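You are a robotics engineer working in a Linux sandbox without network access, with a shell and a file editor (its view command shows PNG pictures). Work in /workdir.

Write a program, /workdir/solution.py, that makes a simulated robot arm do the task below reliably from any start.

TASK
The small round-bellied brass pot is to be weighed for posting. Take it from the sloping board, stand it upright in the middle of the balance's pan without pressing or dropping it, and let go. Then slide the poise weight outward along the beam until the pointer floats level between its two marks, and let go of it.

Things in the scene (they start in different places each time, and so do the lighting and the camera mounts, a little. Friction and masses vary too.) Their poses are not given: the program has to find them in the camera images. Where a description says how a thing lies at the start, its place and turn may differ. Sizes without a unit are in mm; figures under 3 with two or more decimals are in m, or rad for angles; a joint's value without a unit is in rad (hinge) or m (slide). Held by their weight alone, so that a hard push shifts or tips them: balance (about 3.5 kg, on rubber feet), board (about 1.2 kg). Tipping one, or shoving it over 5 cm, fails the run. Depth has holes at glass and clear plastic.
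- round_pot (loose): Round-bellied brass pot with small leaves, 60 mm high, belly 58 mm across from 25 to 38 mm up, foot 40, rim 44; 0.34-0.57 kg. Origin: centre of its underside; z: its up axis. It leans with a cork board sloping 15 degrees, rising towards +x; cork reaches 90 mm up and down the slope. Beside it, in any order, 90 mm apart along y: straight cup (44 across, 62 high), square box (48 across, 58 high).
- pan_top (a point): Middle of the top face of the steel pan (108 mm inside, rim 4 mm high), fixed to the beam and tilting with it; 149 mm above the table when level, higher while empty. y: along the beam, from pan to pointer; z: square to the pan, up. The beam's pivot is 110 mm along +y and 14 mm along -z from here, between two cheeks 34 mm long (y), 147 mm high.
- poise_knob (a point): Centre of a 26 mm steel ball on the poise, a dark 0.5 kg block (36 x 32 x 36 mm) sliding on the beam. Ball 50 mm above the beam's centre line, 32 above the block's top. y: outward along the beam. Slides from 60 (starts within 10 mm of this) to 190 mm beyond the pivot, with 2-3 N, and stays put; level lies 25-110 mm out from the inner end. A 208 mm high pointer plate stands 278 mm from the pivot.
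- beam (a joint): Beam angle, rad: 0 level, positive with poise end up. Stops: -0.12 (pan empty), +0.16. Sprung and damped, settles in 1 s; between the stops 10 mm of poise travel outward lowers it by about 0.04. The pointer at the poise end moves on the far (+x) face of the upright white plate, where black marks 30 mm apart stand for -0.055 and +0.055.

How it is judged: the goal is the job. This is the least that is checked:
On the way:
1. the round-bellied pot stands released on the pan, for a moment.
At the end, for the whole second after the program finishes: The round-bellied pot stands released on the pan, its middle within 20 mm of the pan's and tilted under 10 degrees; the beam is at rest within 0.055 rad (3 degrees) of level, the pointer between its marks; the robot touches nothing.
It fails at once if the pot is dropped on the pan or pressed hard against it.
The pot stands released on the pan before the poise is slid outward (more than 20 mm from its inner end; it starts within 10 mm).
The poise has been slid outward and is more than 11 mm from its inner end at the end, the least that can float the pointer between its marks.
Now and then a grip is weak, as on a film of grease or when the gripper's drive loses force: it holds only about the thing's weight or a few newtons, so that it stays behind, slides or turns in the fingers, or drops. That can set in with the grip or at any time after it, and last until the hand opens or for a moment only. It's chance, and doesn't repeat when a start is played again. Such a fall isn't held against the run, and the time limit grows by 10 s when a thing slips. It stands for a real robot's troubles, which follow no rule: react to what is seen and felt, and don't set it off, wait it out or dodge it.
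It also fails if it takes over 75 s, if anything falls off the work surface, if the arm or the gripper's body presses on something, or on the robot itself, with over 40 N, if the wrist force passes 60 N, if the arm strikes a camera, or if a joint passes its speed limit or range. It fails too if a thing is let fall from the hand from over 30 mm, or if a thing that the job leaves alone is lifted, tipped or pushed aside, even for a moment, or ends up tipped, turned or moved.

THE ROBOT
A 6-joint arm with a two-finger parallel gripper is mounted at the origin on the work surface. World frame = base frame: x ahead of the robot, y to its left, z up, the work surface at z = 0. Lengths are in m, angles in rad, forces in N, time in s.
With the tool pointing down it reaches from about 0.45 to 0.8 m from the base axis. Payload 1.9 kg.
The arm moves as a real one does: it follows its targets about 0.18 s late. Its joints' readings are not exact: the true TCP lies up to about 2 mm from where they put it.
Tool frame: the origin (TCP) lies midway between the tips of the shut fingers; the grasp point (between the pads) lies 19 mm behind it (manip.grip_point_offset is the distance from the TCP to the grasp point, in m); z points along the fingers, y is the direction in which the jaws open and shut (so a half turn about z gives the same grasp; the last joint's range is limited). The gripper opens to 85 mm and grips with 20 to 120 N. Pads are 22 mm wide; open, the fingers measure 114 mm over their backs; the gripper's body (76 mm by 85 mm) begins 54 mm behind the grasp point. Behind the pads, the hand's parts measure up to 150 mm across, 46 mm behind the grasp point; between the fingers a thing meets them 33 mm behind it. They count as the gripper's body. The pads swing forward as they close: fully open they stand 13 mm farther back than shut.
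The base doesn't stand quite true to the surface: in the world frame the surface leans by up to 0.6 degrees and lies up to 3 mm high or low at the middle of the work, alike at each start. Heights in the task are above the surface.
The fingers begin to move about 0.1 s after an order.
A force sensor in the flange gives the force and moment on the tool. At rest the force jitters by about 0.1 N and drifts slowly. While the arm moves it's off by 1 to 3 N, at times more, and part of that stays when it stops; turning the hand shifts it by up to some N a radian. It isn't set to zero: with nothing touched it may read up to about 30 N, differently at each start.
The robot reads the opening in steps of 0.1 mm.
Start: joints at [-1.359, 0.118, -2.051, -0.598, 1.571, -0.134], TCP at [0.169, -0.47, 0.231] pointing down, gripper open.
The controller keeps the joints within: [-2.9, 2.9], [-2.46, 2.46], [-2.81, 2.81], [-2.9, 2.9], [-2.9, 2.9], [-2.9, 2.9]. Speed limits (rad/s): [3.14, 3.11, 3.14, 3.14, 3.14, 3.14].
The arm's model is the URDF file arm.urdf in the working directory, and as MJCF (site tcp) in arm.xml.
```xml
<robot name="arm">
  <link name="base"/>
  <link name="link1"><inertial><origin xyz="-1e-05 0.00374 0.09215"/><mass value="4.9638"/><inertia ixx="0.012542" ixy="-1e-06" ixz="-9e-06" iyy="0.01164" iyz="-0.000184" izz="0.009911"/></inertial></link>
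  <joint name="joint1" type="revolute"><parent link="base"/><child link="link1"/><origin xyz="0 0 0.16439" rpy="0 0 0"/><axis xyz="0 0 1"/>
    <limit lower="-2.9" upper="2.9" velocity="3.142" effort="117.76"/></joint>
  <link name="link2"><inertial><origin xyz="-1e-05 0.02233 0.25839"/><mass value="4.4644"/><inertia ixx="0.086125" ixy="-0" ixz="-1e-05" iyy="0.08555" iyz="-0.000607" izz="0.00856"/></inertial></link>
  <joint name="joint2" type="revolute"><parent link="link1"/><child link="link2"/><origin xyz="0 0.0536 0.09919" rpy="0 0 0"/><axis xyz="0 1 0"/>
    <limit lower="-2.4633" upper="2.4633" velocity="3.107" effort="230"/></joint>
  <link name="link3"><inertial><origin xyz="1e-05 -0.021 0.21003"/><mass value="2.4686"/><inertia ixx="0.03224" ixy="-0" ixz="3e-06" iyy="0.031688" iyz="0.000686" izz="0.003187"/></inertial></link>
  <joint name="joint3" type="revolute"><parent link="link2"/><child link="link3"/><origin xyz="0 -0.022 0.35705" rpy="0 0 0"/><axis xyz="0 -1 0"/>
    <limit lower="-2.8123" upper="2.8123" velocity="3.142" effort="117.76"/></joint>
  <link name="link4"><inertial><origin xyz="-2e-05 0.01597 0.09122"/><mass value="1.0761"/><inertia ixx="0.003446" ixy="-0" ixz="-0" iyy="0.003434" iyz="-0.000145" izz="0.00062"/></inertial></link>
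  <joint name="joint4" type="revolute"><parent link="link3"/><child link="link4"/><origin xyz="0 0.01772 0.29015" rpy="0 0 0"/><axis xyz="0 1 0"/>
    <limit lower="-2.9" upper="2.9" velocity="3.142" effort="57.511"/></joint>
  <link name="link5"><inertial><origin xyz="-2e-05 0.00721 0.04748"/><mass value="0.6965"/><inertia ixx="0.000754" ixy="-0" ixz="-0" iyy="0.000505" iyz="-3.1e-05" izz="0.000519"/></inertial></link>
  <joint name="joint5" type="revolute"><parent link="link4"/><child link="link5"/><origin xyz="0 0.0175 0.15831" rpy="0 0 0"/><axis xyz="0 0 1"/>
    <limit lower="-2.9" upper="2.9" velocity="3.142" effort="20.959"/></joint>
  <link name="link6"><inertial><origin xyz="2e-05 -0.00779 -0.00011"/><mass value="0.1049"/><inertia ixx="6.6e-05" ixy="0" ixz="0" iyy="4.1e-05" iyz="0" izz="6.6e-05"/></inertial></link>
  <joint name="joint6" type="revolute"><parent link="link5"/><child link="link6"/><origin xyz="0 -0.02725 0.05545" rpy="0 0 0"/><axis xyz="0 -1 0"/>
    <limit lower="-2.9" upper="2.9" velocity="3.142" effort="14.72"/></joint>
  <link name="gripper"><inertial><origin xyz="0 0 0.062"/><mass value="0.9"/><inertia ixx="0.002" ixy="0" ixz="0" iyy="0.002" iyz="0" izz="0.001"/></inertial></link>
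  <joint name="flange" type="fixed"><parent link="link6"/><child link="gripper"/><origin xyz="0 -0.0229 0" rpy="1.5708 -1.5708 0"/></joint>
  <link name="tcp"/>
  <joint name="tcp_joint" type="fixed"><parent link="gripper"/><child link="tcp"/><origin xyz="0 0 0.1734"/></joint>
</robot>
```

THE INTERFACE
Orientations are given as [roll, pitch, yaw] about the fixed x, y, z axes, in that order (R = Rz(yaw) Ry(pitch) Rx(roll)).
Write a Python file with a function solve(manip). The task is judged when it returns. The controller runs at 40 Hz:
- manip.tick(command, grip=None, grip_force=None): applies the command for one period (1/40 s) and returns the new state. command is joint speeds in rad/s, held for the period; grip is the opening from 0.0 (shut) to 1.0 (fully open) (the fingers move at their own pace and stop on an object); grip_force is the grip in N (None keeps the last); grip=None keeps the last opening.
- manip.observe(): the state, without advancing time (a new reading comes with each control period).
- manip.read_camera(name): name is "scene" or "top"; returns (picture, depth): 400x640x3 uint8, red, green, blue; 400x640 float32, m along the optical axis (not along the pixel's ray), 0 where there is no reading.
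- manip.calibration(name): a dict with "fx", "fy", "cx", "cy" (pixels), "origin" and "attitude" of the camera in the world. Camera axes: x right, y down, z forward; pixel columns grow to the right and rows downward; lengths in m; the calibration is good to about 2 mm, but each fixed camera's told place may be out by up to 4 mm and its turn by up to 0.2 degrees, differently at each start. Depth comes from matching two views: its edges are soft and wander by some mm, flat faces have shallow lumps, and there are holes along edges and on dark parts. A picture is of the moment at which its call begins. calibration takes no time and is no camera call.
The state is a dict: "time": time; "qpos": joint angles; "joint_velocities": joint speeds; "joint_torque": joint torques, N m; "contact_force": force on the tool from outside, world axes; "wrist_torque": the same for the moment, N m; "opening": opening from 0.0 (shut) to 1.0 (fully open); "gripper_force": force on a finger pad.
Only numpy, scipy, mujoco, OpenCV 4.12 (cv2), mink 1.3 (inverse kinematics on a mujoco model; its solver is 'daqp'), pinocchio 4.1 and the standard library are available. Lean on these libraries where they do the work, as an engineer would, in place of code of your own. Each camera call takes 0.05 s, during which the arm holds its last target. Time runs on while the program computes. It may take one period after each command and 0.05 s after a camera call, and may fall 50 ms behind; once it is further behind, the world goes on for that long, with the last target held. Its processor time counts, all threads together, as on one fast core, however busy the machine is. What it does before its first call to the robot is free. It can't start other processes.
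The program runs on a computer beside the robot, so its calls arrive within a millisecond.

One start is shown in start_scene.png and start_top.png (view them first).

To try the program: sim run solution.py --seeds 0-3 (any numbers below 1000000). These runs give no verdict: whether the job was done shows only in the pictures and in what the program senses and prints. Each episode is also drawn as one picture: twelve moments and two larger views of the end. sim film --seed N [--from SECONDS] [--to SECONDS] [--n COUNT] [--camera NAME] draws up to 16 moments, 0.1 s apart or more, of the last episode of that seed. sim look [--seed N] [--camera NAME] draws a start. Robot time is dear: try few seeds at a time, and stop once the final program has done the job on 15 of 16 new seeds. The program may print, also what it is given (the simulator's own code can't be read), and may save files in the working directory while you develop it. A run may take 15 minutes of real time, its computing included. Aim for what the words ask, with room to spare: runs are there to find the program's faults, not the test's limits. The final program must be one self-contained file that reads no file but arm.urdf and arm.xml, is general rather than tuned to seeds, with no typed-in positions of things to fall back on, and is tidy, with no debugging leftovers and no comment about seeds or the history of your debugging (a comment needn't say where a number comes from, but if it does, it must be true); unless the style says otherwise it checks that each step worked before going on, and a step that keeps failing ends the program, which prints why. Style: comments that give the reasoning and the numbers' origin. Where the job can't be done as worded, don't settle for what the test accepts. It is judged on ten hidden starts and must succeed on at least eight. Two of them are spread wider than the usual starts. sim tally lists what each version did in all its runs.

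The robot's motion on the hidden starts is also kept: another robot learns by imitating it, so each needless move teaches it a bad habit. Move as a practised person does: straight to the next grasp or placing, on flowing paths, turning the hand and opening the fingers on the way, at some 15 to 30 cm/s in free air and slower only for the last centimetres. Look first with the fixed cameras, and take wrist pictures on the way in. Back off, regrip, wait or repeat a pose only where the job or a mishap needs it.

View /workdir/start_scene.png

View /workdir/start_top.png

```bash
cd /workdir; ls -la; cat arm.xml; sim --help; nproc
```

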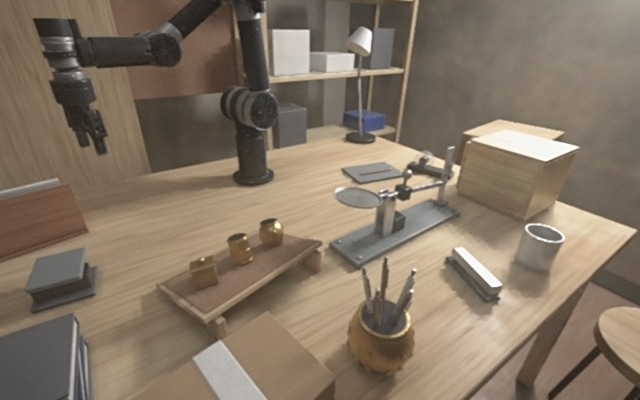

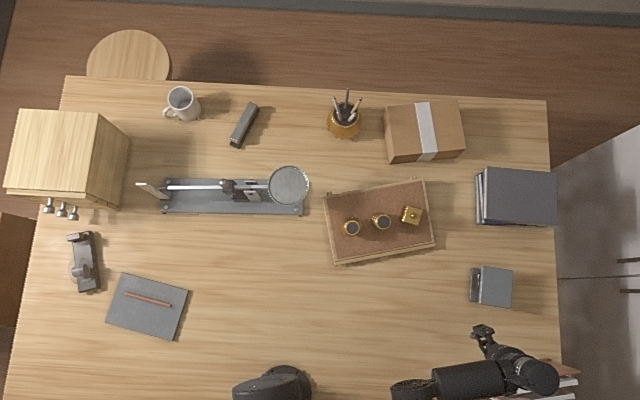

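```text
total 692
drwxr-xr-x  3 agent agent   4096 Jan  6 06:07 .
drwxr-xr-x 23 root  root    4096 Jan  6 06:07 ..
-rw-r--r--  1 agent agent   3038 Jan  1  1970 arm.urdf
-rw-r--r--  1 agent agent   2075 Jan  1  1970 arm.xml
drwxr-xr-x  2 agent agent   4096 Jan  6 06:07 pics
-rw-r--r--  1 agent agent 333502 Jan  1  1970 start_scene.png
-rw-r--r--  1 agent agent 348608 Jan  1  1970 start_top.png
<mujoco model="arm">
  <compiler angle="radian" eulerseq="XYZ"/>
  <worldbody>
    <body name="link1" pos="0 0 0.16439" euler="0 0 0">
      <joint name="joint1" axis="0 0 1" range="-2.9 2.9" armature="2.7"/>
      <inertial pos="-1e-05 0.00374 0.09215" mass="4.9638" fullinertia="0.012542 0.01164 0.009911 -1e-06 -9e-06 -0.000184"/>
      <body name="link2" pos="0 0.0536 0.09919" euler="0 0 0">
        <joint name="joint2" axis="0 1 0" range="-2.4633 2.4633" armature="7.08"/>
        <inertial pos="-1e-05 0.02233 0.25839" mass="4.4644" fullinertia="0.086125 0.08555 0.00856 -0 -1e-05 -0.000607"/>
        <body name="link3" pos="0 -0.022 0.35705" euler="0 0 0">
          <joint name="joint3" axis="0 -1 0" range="-2.8123 2.8123" armature="2.45"/>
          <inertial pos="1e-05 -0.021 0.21003" mass="2.4686" fullinertia="0.03224 0.031688 0.003187 -0 3e-06 0.000686"/>
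          <body name="link4" pos="0 0.01772 0.29015" euler="0 0 0">
            <joint name="joint4" axis="0 1 0" range="-2.9 2.9" armature="0.511"/>
            <inertial pos="-2e-05 0.01597 0.09122" mass="1.0761" fullinertia="0.003446 0.003434 0.00062 -0 -0 -0.000145"/>
            <body name="link5" pos="0 0.0175 0.15831" euler="0 0 0">
              <joint name="joint5" axis="0 0 1" range="-2.9 2.9" armature="0.273"/>
              <inertial pos="-2e-05 0.00721 0.04748" mass="0.6965" fullinertia="0.000754 0.000505 0.000519 -0 -0 -3.1e-05"/>
              <body name="link6" pos="0 -0.02725 0.05545" euler="0 0 0">
                <joint name="joint6" axis="0 -1 0" range="-2.9 2.9" armature="0.228"/>
                <inertial pos="2e-05 -0.00779 -0.00011" mass="0.1049" fullinertia="6.6e-05 4.1e-05 6.6e-05 0 0 0"/>
                <body name="gripper" pos="0 -0.0229 0" euler="1.5708 -1.5708 0">
                  <inertial pos="0 0 0.062" mass="0.9" diaginertia="0.002 0.002 0.001"/>
                  <site name="tcp" pos="0 0 0.1734"/>
                </body>
              </body>
            </body>
          </body>
        </body>
      </body>
    </body>
  </worldbody>
</mujoco>usage: sim [-h] {run,look,film,tally} ...

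positional arguments:
  {run,look,film,tally}

options:
  -h, --help            show this help message and exit
4
```

```bash
cd /workdir; for c in run look film tally; do sim $c --help; done; mkdir -p data dev
cat > dev/cap.py <<'E'
import numpy as np, pickle, time, os
def solve(manip):
    d={}
    for n in ("scene","top"):
        d[n]=[manip.read_camera(n) for _ in range(4)]
        d[n+"_cal"]=manip.calibration(n)
        print(d[n+"_cal"])
    d["state"]=manip.observe(); print(d["state"])
    k=len(os.listdir("/workdir/data"))
    pickle.dump(d,open(f"/workdir/data/c{time.time():.3f}.pkl","wb"))
E
sim run dev/cap.py --seeds 0-3; ls data pics
```

```text
usage: sim run [-h] [--seeds SEEDS] [--film] program

positional arguments:
  program

options:
  -h, --help     show this help message and exit
  --seeds SEEDS
  --film
usage: sim look [-h] [--seed SEED] [--camera CAMERA]

options:
  -h, --help       show this help message and exit
  --seed SEED
  --camera CAMERA
usage: sim film [-h] [--seed SEED] [--from START] [--to STOP] [--n N]
                [--camera CAMERA]

options:
  -h, --help       show this help message and exit
  --seed SEED
  --from START
  --to STOP
  --n N
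  --camera CAMERA
usage: sim tally [-h] [program]

positional arguments:
  program

options:
  -h, --help  show this help message and exit
seed 0: ran (1.7 s)
  peaks (forces smoothed over 0.04 s; joint_speed as a share of its limit): {'wrist_N': 0.02, 'joint_speed': 0.0}
  printed:
    {'fx': 315.60206346834826, 'fy': 315.60206346834826, 'cx': 313.9813662158606, 'cy': 196.43097387956257, 'origin': array([ 1.0246855 , -0.44189385,  0.52535984]), 'attitude': array([-2.11530461, -0.00516517,  0.95021621])}
    {'fx': 415.0332541127523, 'fy': 415.0332541127523, 'cx': 316.27444744434126, 'cy': 201.54107993504257, 'origin': array([ 0.30900583, -0.0787963 ,  1.26880862]), 'attitude': array([-2.95888629e+00, -2.48562712e-03, -1.57668545e+00])}
    {'time': 0.4, 'qpos': array([-1.3589962 ,  0.11820331, -2.05138979, -0.59756273,  1.57079934,
           -0.13399809]), 'joint_velocities': array([ 8.11728458e-05, -6.44764327e-04,  4.25280106e-04, -3.24244720e-04,
           -3.76098063e-04,  4.00840990e-04]), 'joint_torque': array([-6.19888691e-02, -2.79029736e+01,  1.51227795e+01, -4.39957516e+00,
           -5.50235030e-03, -9.39533038e-03]), 'contact_force': array([  9.62875124,  18.66888472, -30.88551806]), 'wrist_torque': array([ 0.60973584, -0.02875516,  0.17040764]), 'gripper_force': 0.0, 'opening': 0.9995550351288056}
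seed 1: ran (1.7 s)
  peaks (forces smoothed over 0.04 s; joint_speed as a share of its limit): {'wrist_N': 0.02, 'joint_speed': 0.0}
  printed:
    {'fx': 315.60206346834826, 'fy': 315.60206346834826, 'cx': 313.9813662158606, 'cy': 196.43097387956257, 'origin': array([ 1.02678316, -0.46391406,  0.48892349]), 'attitude': array([-2.06192439, -0.01027441,  0.91732571])}
    {'fx': 415.0332541127523, 'fy': 415.0332541127523, 'cx': 316.27444744434126, 'cy': 201.54107993504257, 'origin': array([ 0.29386823, -0.06896492,  1.29137986]), 'attitude': array([-2.95066758e+00,  2.65640762e-03, -1.59070027e+00])}
    {'time': 0.4, 'qpos': array([-1.35899581,  0.11820378, -2.05138765, -0.59756149,  1.57080099,
           -0.13399966]), 'joint_velocities': array([-3.54698245e-05, -8.26859465e-05, -7.86464244e-05, -4.16414158e-04,
           -9.30528031e-04, -1.43738017e-04]), 'joint_torque': array([-4.99391356e-02, -2.79126883e+01,  1.51380600e+01, -4.37603417e+00,
            1.88556473e-03,  5.84085472e-03]), 'contact_force': array([  3.07775336, -17.46725529,  -8.06040736]), 'wrist_torque': array([ 0.0440284 , -0.00290377,  0.01628158]), 'gripper_force': 0.0, 'opening': 0.9995550351288056}
seed 2: ran (1.7 s)
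  peaks (forces smoothed over 0.04 s; joint_speed as a share of its limit): {'wrist_N': 0.02, 'joint_speed': 0.0}
  printed:
    {'fx': 315.60206346834826, 'fy': 315.60206346834826, 'cx': 313.9813662158606, 'cy': 196.43097387956257, 'origin': array([ 1.04469145, -0.43735584,  0.51320215]), 'attitude': array([-2.10828062,  0.01969176,  0.96727179])}
    {'fx': 415.0332541127523, 'fy': 415.0332541127523, 'cx': 316.27444744434126, 'cy': 201.54107993504257, 'origin': array([ 0.30352997, -0.05105126,  1.29448878]), 'attitude': array([-2.95646224, -0.02883454, -1.55620764])}
    {'time': 0.4, 'qpos': array([-1.35899845,  0.11820405, -2.05138905, -0.59756106,  1.57080261,
           -0.13399898]), 'joint_velocities': array([ 1.99426358e-05, -3.36897098e-04,  3.56887233e-04, -4.25779548e-04,
            2.13384243e-04,  3.06465427e-04]), 'joint_torque': array([-7.54585400e-02, -2.78999502e+01,  1.51310494e+01, -4.37326735e+00,
            4.68287576e-03,  6.78040923e-03]), 'contact_force': array([ -0.4752891 ,  -6.91477152, -26.42463069]), 'wrist_torque': array([ 0.15991759, -0.39528125,  0.10600632]), 'gripper_force': 0.0, 'opening': 0.9995550351288056}
seed 3: ran (1.7 s)
  peaks (forces smoothed over 0.04 s; joint_speed as a share of its limit): {'wrist_N': 0.02, 'joint_speed': 0.0}
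  printed:
    {'fx': 315.60206346834826, 'fy': 315.60206346834826, 'cx': 313.9813662158606, 'cy': 196.43097387956257, 'origin': array([ 1.04325926, -0.45324756,  0.51433531]), 'attitude': array([-2.10553381,  0.00318063,  0.95384315])}
    {'fx': 415.0332541127523, 'fy': 415.0332541127523, 'cx': 316.27444744434126, 'cy': 201.54107993504257, 'origin': array([ 0.31678604, -0.06797319,  1.29589302]), 'attitude': array([-2.98539452,  0.0071312 , -1.54766248])}
    {'time': 0.4, 'qpos': array([-1.35899803,  0.11820444, -2.05139104, -0.59756303,  1.5708014 ,
           -0.13399909]), 'joint_velocities': array([ 1.78054790e-04, -4.61333292e-05, -4.15102705e-04,  3.95570113e-05,
           -3.70348795e-04, -6.81296947e-05]), 'joint_torque': array([-8.57693370e-02, -2.78752024e+01,  1.51282486e+01, -4.37585013e+00,
           -5.67137004e-03, -2.24879598e-02]), 'contact_force': array([ 8.64747905, -0.3170039 ,  0.69652552]), 'wrist_torque': array([-0.00819956, -0.11489249,  0.06409074]), 'gripper_force': 0.0, 'opening': 0.9995550351288056}
4 run
data:
c1799215712.020.pkl
c1799215712.111.pkl
c1799215712.969.pkl
c1799215713.710.pkl

pics:
```

```bash
cd /workdir; cat > dev/common.py <<'E'
import numpy as np, pickle, glob, cv2
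from scipy.spatial.transform import Rotation as Rot
def load(): return [pickle.load(open(f,'rb')) for f in sorted(glob.glob('/workdir/data/c*.pkl'))]
def cloud(depth,c):
    v,u=np.mgrid[:400,:640]
    P=np.stack([(u-c['cx'])/c['fx']*depth,(v-c['cy'])/c['fy']*depth,depth],-1)
    return P@Rot.from_euler('xyz',c['attitude']).as_matrix().T+c['origin']
E
cat > dev/v1.py <<'E'
from common import *
D=load()
for k,d in enumerate(D):
    rows=[]
    for n,(x0,x1,y0,y1) in (("top",(110,470,130,300)),("scene",(130,490,130,340))):
        im,dep=d[n][0]; P=cloud(dep,d[n+'_cal'])
        h=cv2.applyColorMap(np.clip((P[...,2]+.01)/.23*255,0,255).astype(np.uint8),cv2.COLORMAP_TURBO); h[dep==0]=0
        for a in (im[...,::-1],h):
            rows.append(cv2.resize(a[y0:y1,x0:x1],None,fx=3,fy=3,interpolation=cv2.INTER_NEAREST if a is h else cv2.INTER_CUBIC))
        deps=np.array([x[1] for x in d[n]]); ok=(deps>0).all(0)
        print(n,np.median(deps.std(0)[ok]), np.abs(d[n][0][0].astype(int)-d[n][1][0]).mean())
    cv2.imwrite(f'/workdir/pics/v{k}.png',np.vstack([np.hstack(rows[:2]),np.hstack(rows[2:])]))
E
cd dev; python v1.py
```

View /workdir/pics/v0.png

View /workdir/pics/v2.png

```text
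top 0.00284239 2.6095885416666667
scene 0.0019588345 1.71610546875
top 0.0027546114 2.279372395833333
scene 0.0019190535 1.7133138020833334
top 0.0028558946 2.3448658854166666
scene 0.0019736837 1.6361002604166666
top 0.0028716999 2.34401171875
scene 0.0020321377 1.59653515625
```

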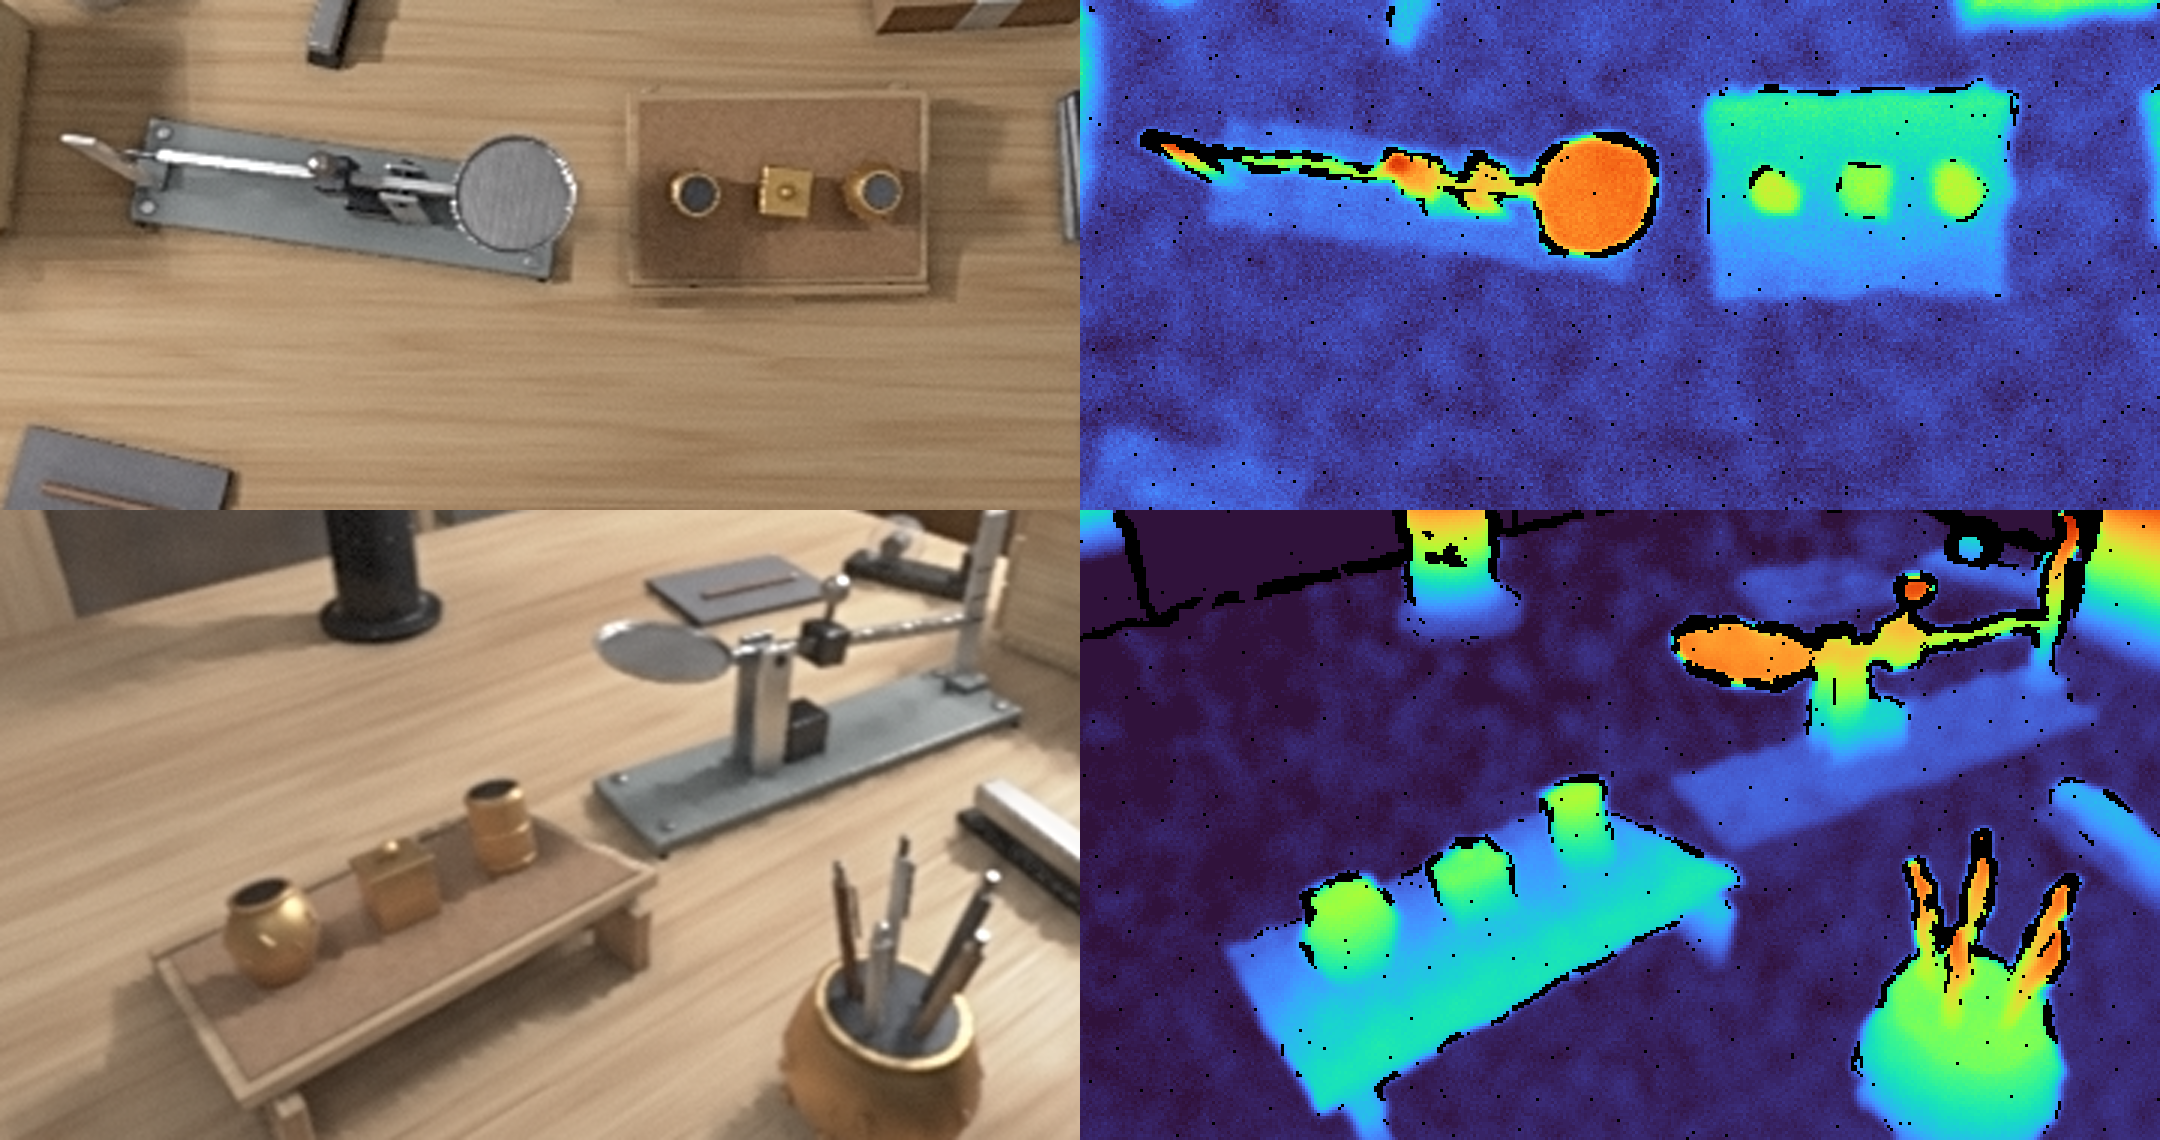

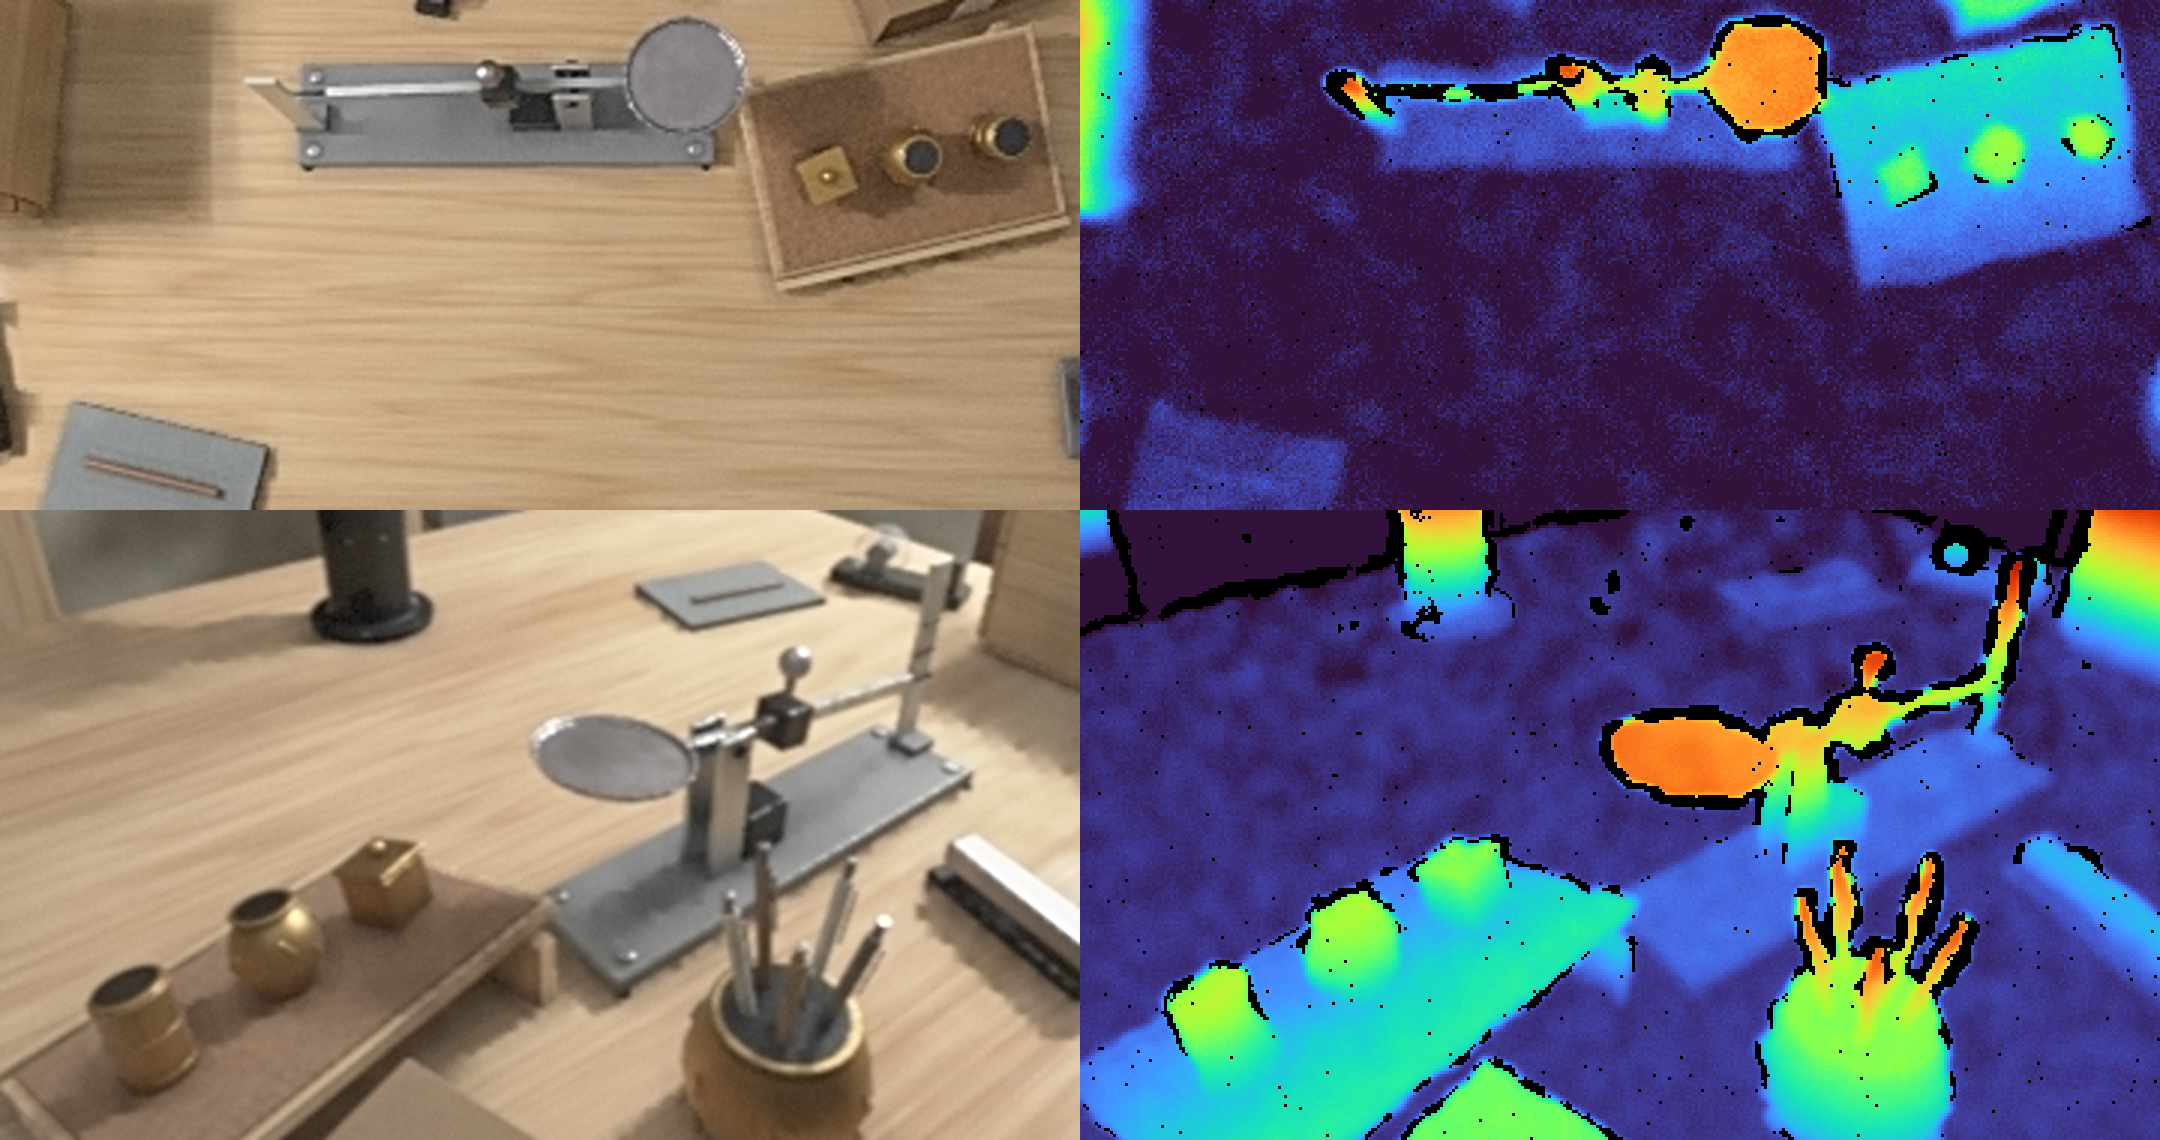

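```bash
cd /workdir; rm data/*; cat > dev/cap.py <<'E'
import numpy as np, pickle, time, os
def solve(manip):
    d={}
    for n in ("scene","top"):
        d[n]=[manip.read_camera(n) for _ in range(3)]
        d[n+"_cal"]=manip.calibration(n)
    d["state"]=manip.observe()
    tag="%.5f"%d["top_cal"]["origin"][0]
    print(tag, manip.grip_point_offset)
    pickle.dump(d,open(f"/workdir/data/t{tag}.pkl","wb"))
E
sim run dev/cap.py --seeds 0-19 > dev/cap.log; python - <<'E'
import re,os
t=open('/workdir/dev/cap.log').read()
for s,tag in re.findall(r'seed (\d+):.*?printed:\s+(\S+)',t,re.S): os.rename(f'/workdir/data/t{tag}.pkl',f'/workdir/data/c{int(s):03d}.pkl')
E
tail -5 dev/cap.log; cd dev; cat > v2.py <<'E'
from common import *
D=load()
for n,(x0,x1,y0,y1) in (("top",(80,500,90,330)),("scene",(110,530,110,350))):
    ims=[d[n][0][0][y0:y1,x0:x1,::-1] for d in D]
    cv2.imwrite(f'/workdir/pics/all_{n}.png',np.vstack([np.hstack(ims[i:i+4]) for i in range(0,20,4)]))
E
python v2.py
```

View /workdir/pics/all_top.png

View /workdir/pics/all_scene.png

```text
seed 19: ran (1.6 s)
  peaks (forces smoothed over 0.04 s; joint_speed as a share of its limit): {'wrist_N': 0.02, 'joint_speed': 0.0}
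  printed:
    0.32541 0.0187
20 run
```

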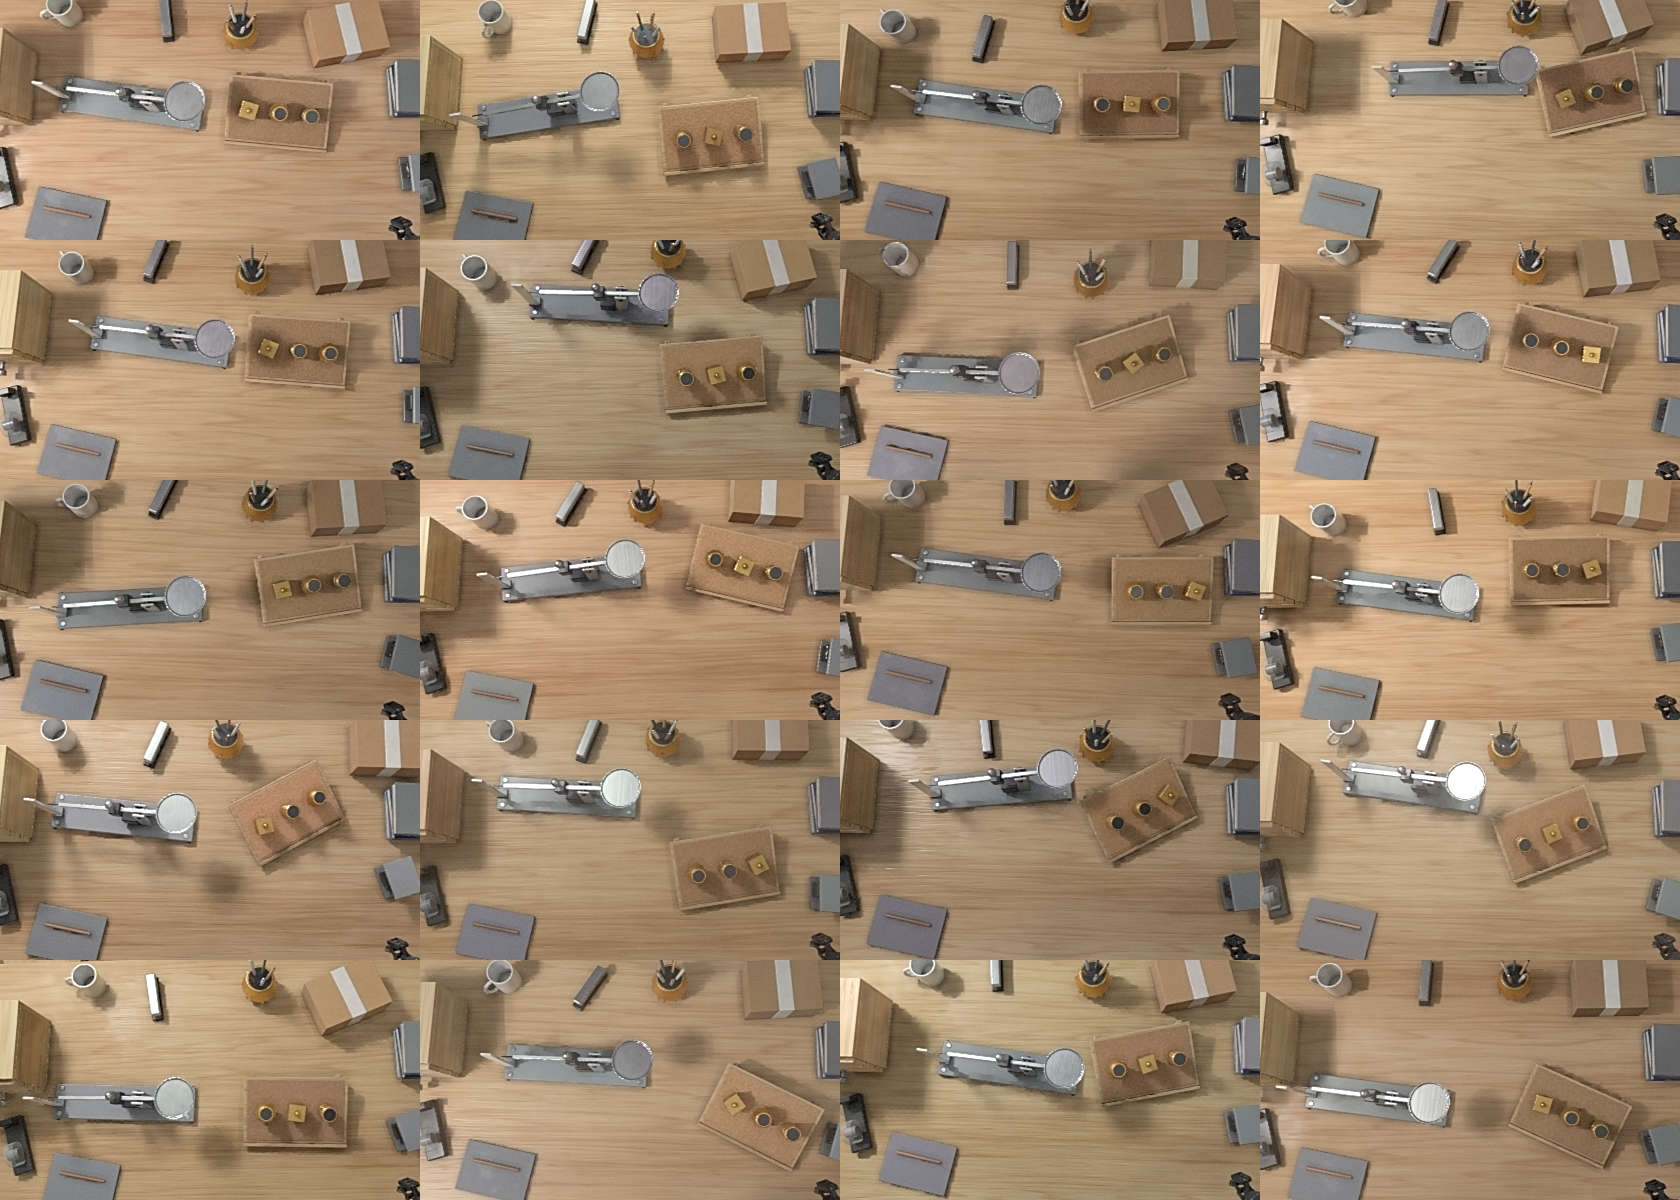

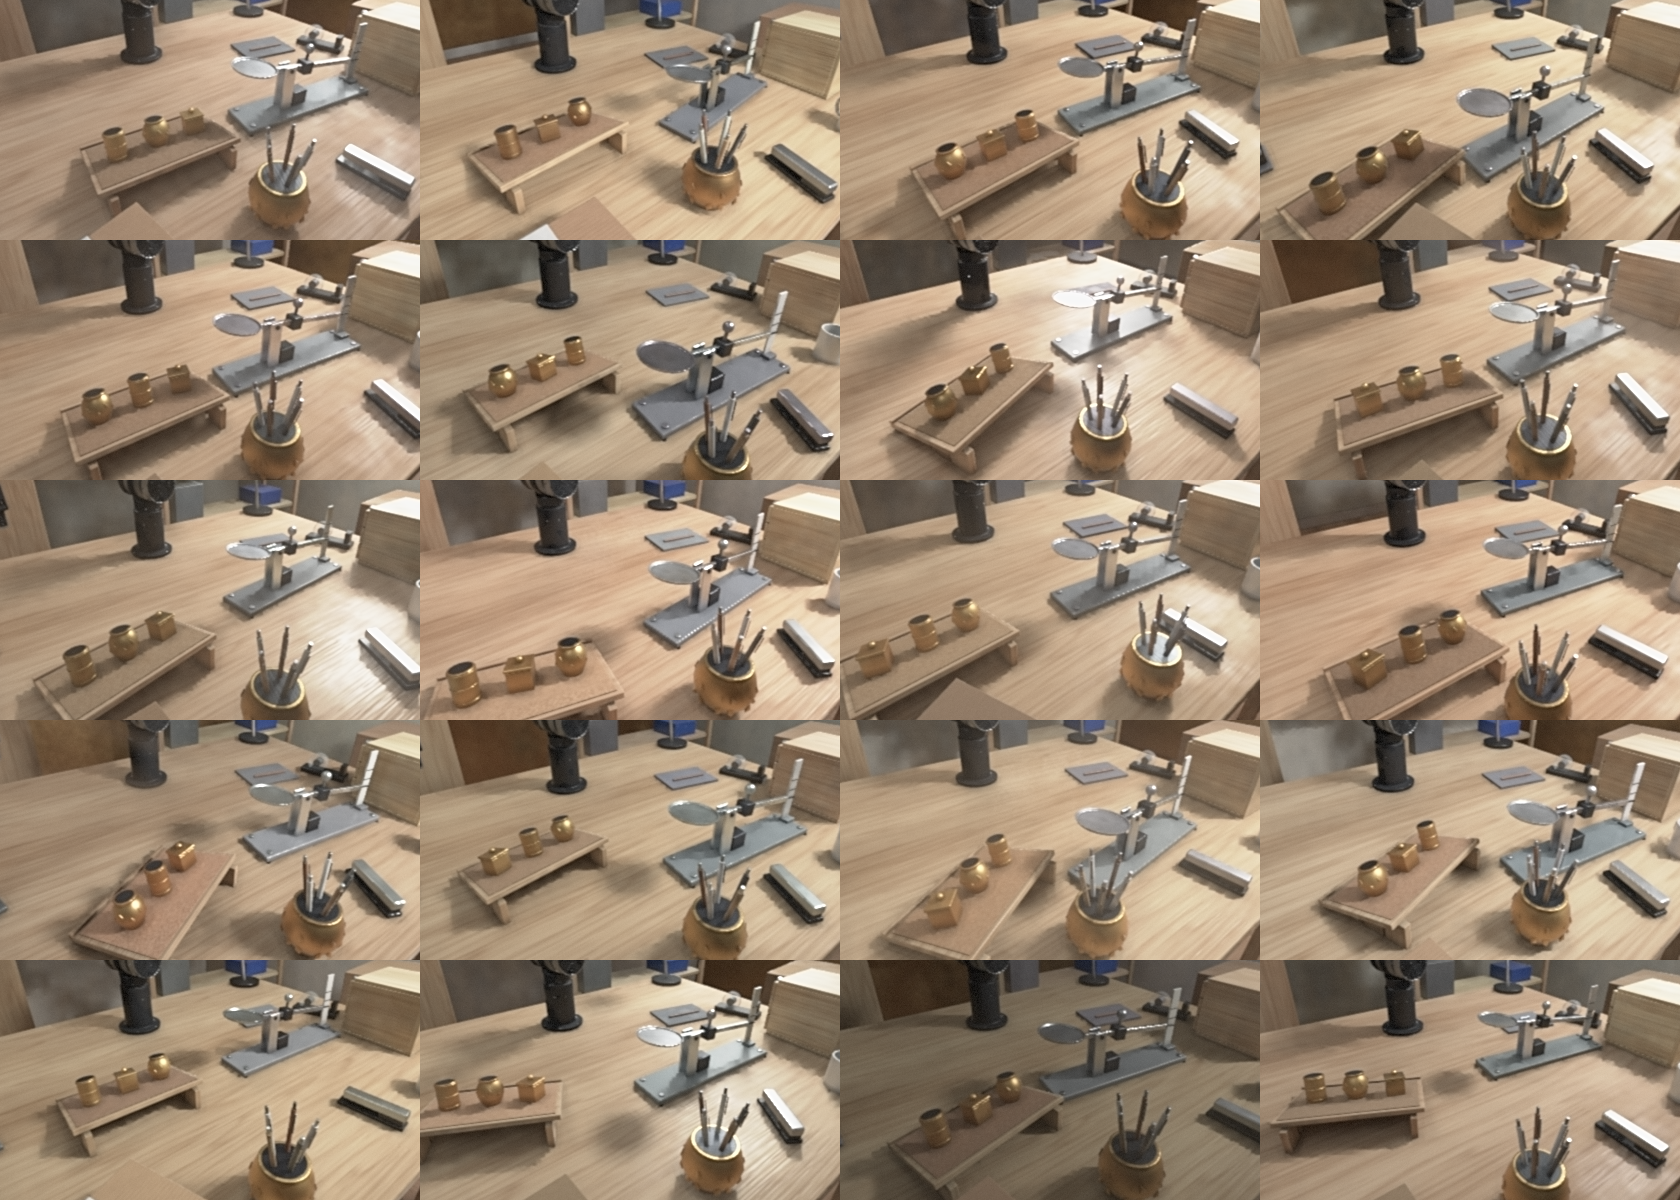

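```bash
cd /workdir/dev; cat > v3.py <<'E'
from common import *
D=load()
def plane(P,tols):
    A=np.c_[P[:,:2]-[.6,0],np.ones(len(P))]; c=np.array([0,0,0.])
    for t in tols:
        k=np.abs(P[:,2]-A@c)<t; c=np.linalg.lstsq(A[k],P[k,2],rcond=None)[0]
    return c,(P[k,2]-A[k]@c).std()
R=[]
for d in D:
    r=[]
    for n in("top","scene"):
        dep=d[n][0][1];P=cloud(dep,d[n+'_cal'])[dep>0]
        P=P[(P[:,0]>.25)&(P[:,0]<.9)&(abs(P[:,1])<.5)]
        c,s=plane(P,(.02,.01,.006,.005)); r+=list(c*1000)+[s*1000]
    R.append(r);print(np.round(r,1))
print(np.mean(R,0).round(1),np.std(R,0).round(1))
d=D[0]
for n in("top","scene"):
    a=[x[1] for x in d[n]]
    s=(slice(250,330),slice(200,400)) if n=="top" else (slice(190,230),slice(120,300))
    ok=(a[0]>0)&(a[1]>0); df=np.where(ok,a[0]-a[1],0)
    print(n,df[s].std(),cv2.blur(df,(9,9))[s].std())
import mujoco
m=mujoco.MjModel.from_xml_path('../arm.xml');dd=mujoco.MjData(m);dd.qpos[:]=d['state']['qpos'];mujoco.mj_forward(m,dd);print(dd.site_xpos,dd.site_xmat.reshape(3,3).round(3))
im=D[5]['scene'][0][0]; cv2.imwrite('../pics/z.png',np.hstack([cv2.resize(D[k]['scene'][0][0][130:260,320:490,::-1],None,fx=6,fy=6,interpolation=cv2.INTER_CUBIC) for k in (5,17)]))
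E
python v3.py; python -c "import matplotlib; print(matplotlib.__version__)"
```

View /workdir/pics/z.png

```text
[5.1 1.1 0.1 2.5 1.7 2.6 4.8 1.7]
[ 3.5  2.4 -4.1  2.5  5.2  1.8 -6.6  1.7]
[ 9.  -0.9  5.1  2.5  5.   3.9 -4.3  1.7]
[ 6.6 -2.6 -7.1  2.5  6.  -2.   0.4  1.8]
[ 3.2 -1.4 -2.4  2.5  2.   0.8  1.9  1.7]
[ 5.9  0.4 -0.6  2.5  2.3 -1.8 -1.7  1.7]
[ 4.2 -3.4  4.2  2.5  6.4 -0.7 -2.4  1.7]
[ 6.4 -1.  -1.3  2.5  2.1 -0.3 -1.3  1.7]
[ 3.3  0.8 -2.5  2.5  6.2 -3.3 -5.6  1.8]
[ 4.2 -1.2 -2.1  2.5  6.8  2.7 -0.6  1.8]
[ 4.8  2.3  5.2  2.5  7.8 -0.1 -3.   1.8]
[ 2.  -1.  -3.7  2.5  2.4 -0.8 -2.8  1.7]
[ 7.3  1.4 -0.9  2.5  8.2 -2.3 -8.   1.7]
[ 6.8 -1.6 -4.4  2.5  6.8 -1.2 -1.7  1.7]
[ 6.  -1.4  1.3  2.5  4.6  3.1  0.5  1.7]
[ 2.5  1.4 -8.1  2.6  6.   2.7 -1.2  1.7]
[ 4.1 -2.9  2.6  2.5  3.2  1.4 -5.2  1.8]
[ 2.5  2.1 -6.3  2.5  6.2 -0.3 -3.3  1.8]
[ 4.4  1.9 -6.   2.5  6.4  0.6 -5.1  1.7]
[  3.1   0.7 -16.8   2.5   3.2   0.1  -2.1   1.7]
[ 4.7 -0.1 -2.4  2.5  4.9  0.3 -2.4  1.7] [1.8 1.8 5.  0.  2.  1.9 2.9 0. ]
top 0.0037292168 0.0012505667
scene 0.0038522996 0.002178743
[[ 0.16944055 -0.47014344  0.2307805 ]] [[ 0.339 -0.941 -0.   ]
 [-0.941 -0.339  0.001]
 [-0.001 -0.    -1.   ]]
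Traceback (most recent call last):
  File "<string>", line 1, in <module>
    import matplotlib; print(matplotlib.__version__)
    ^^^^^^^^^^^^^^^^^
ModuleNotFoundError: No module named 'matplotlib'
```

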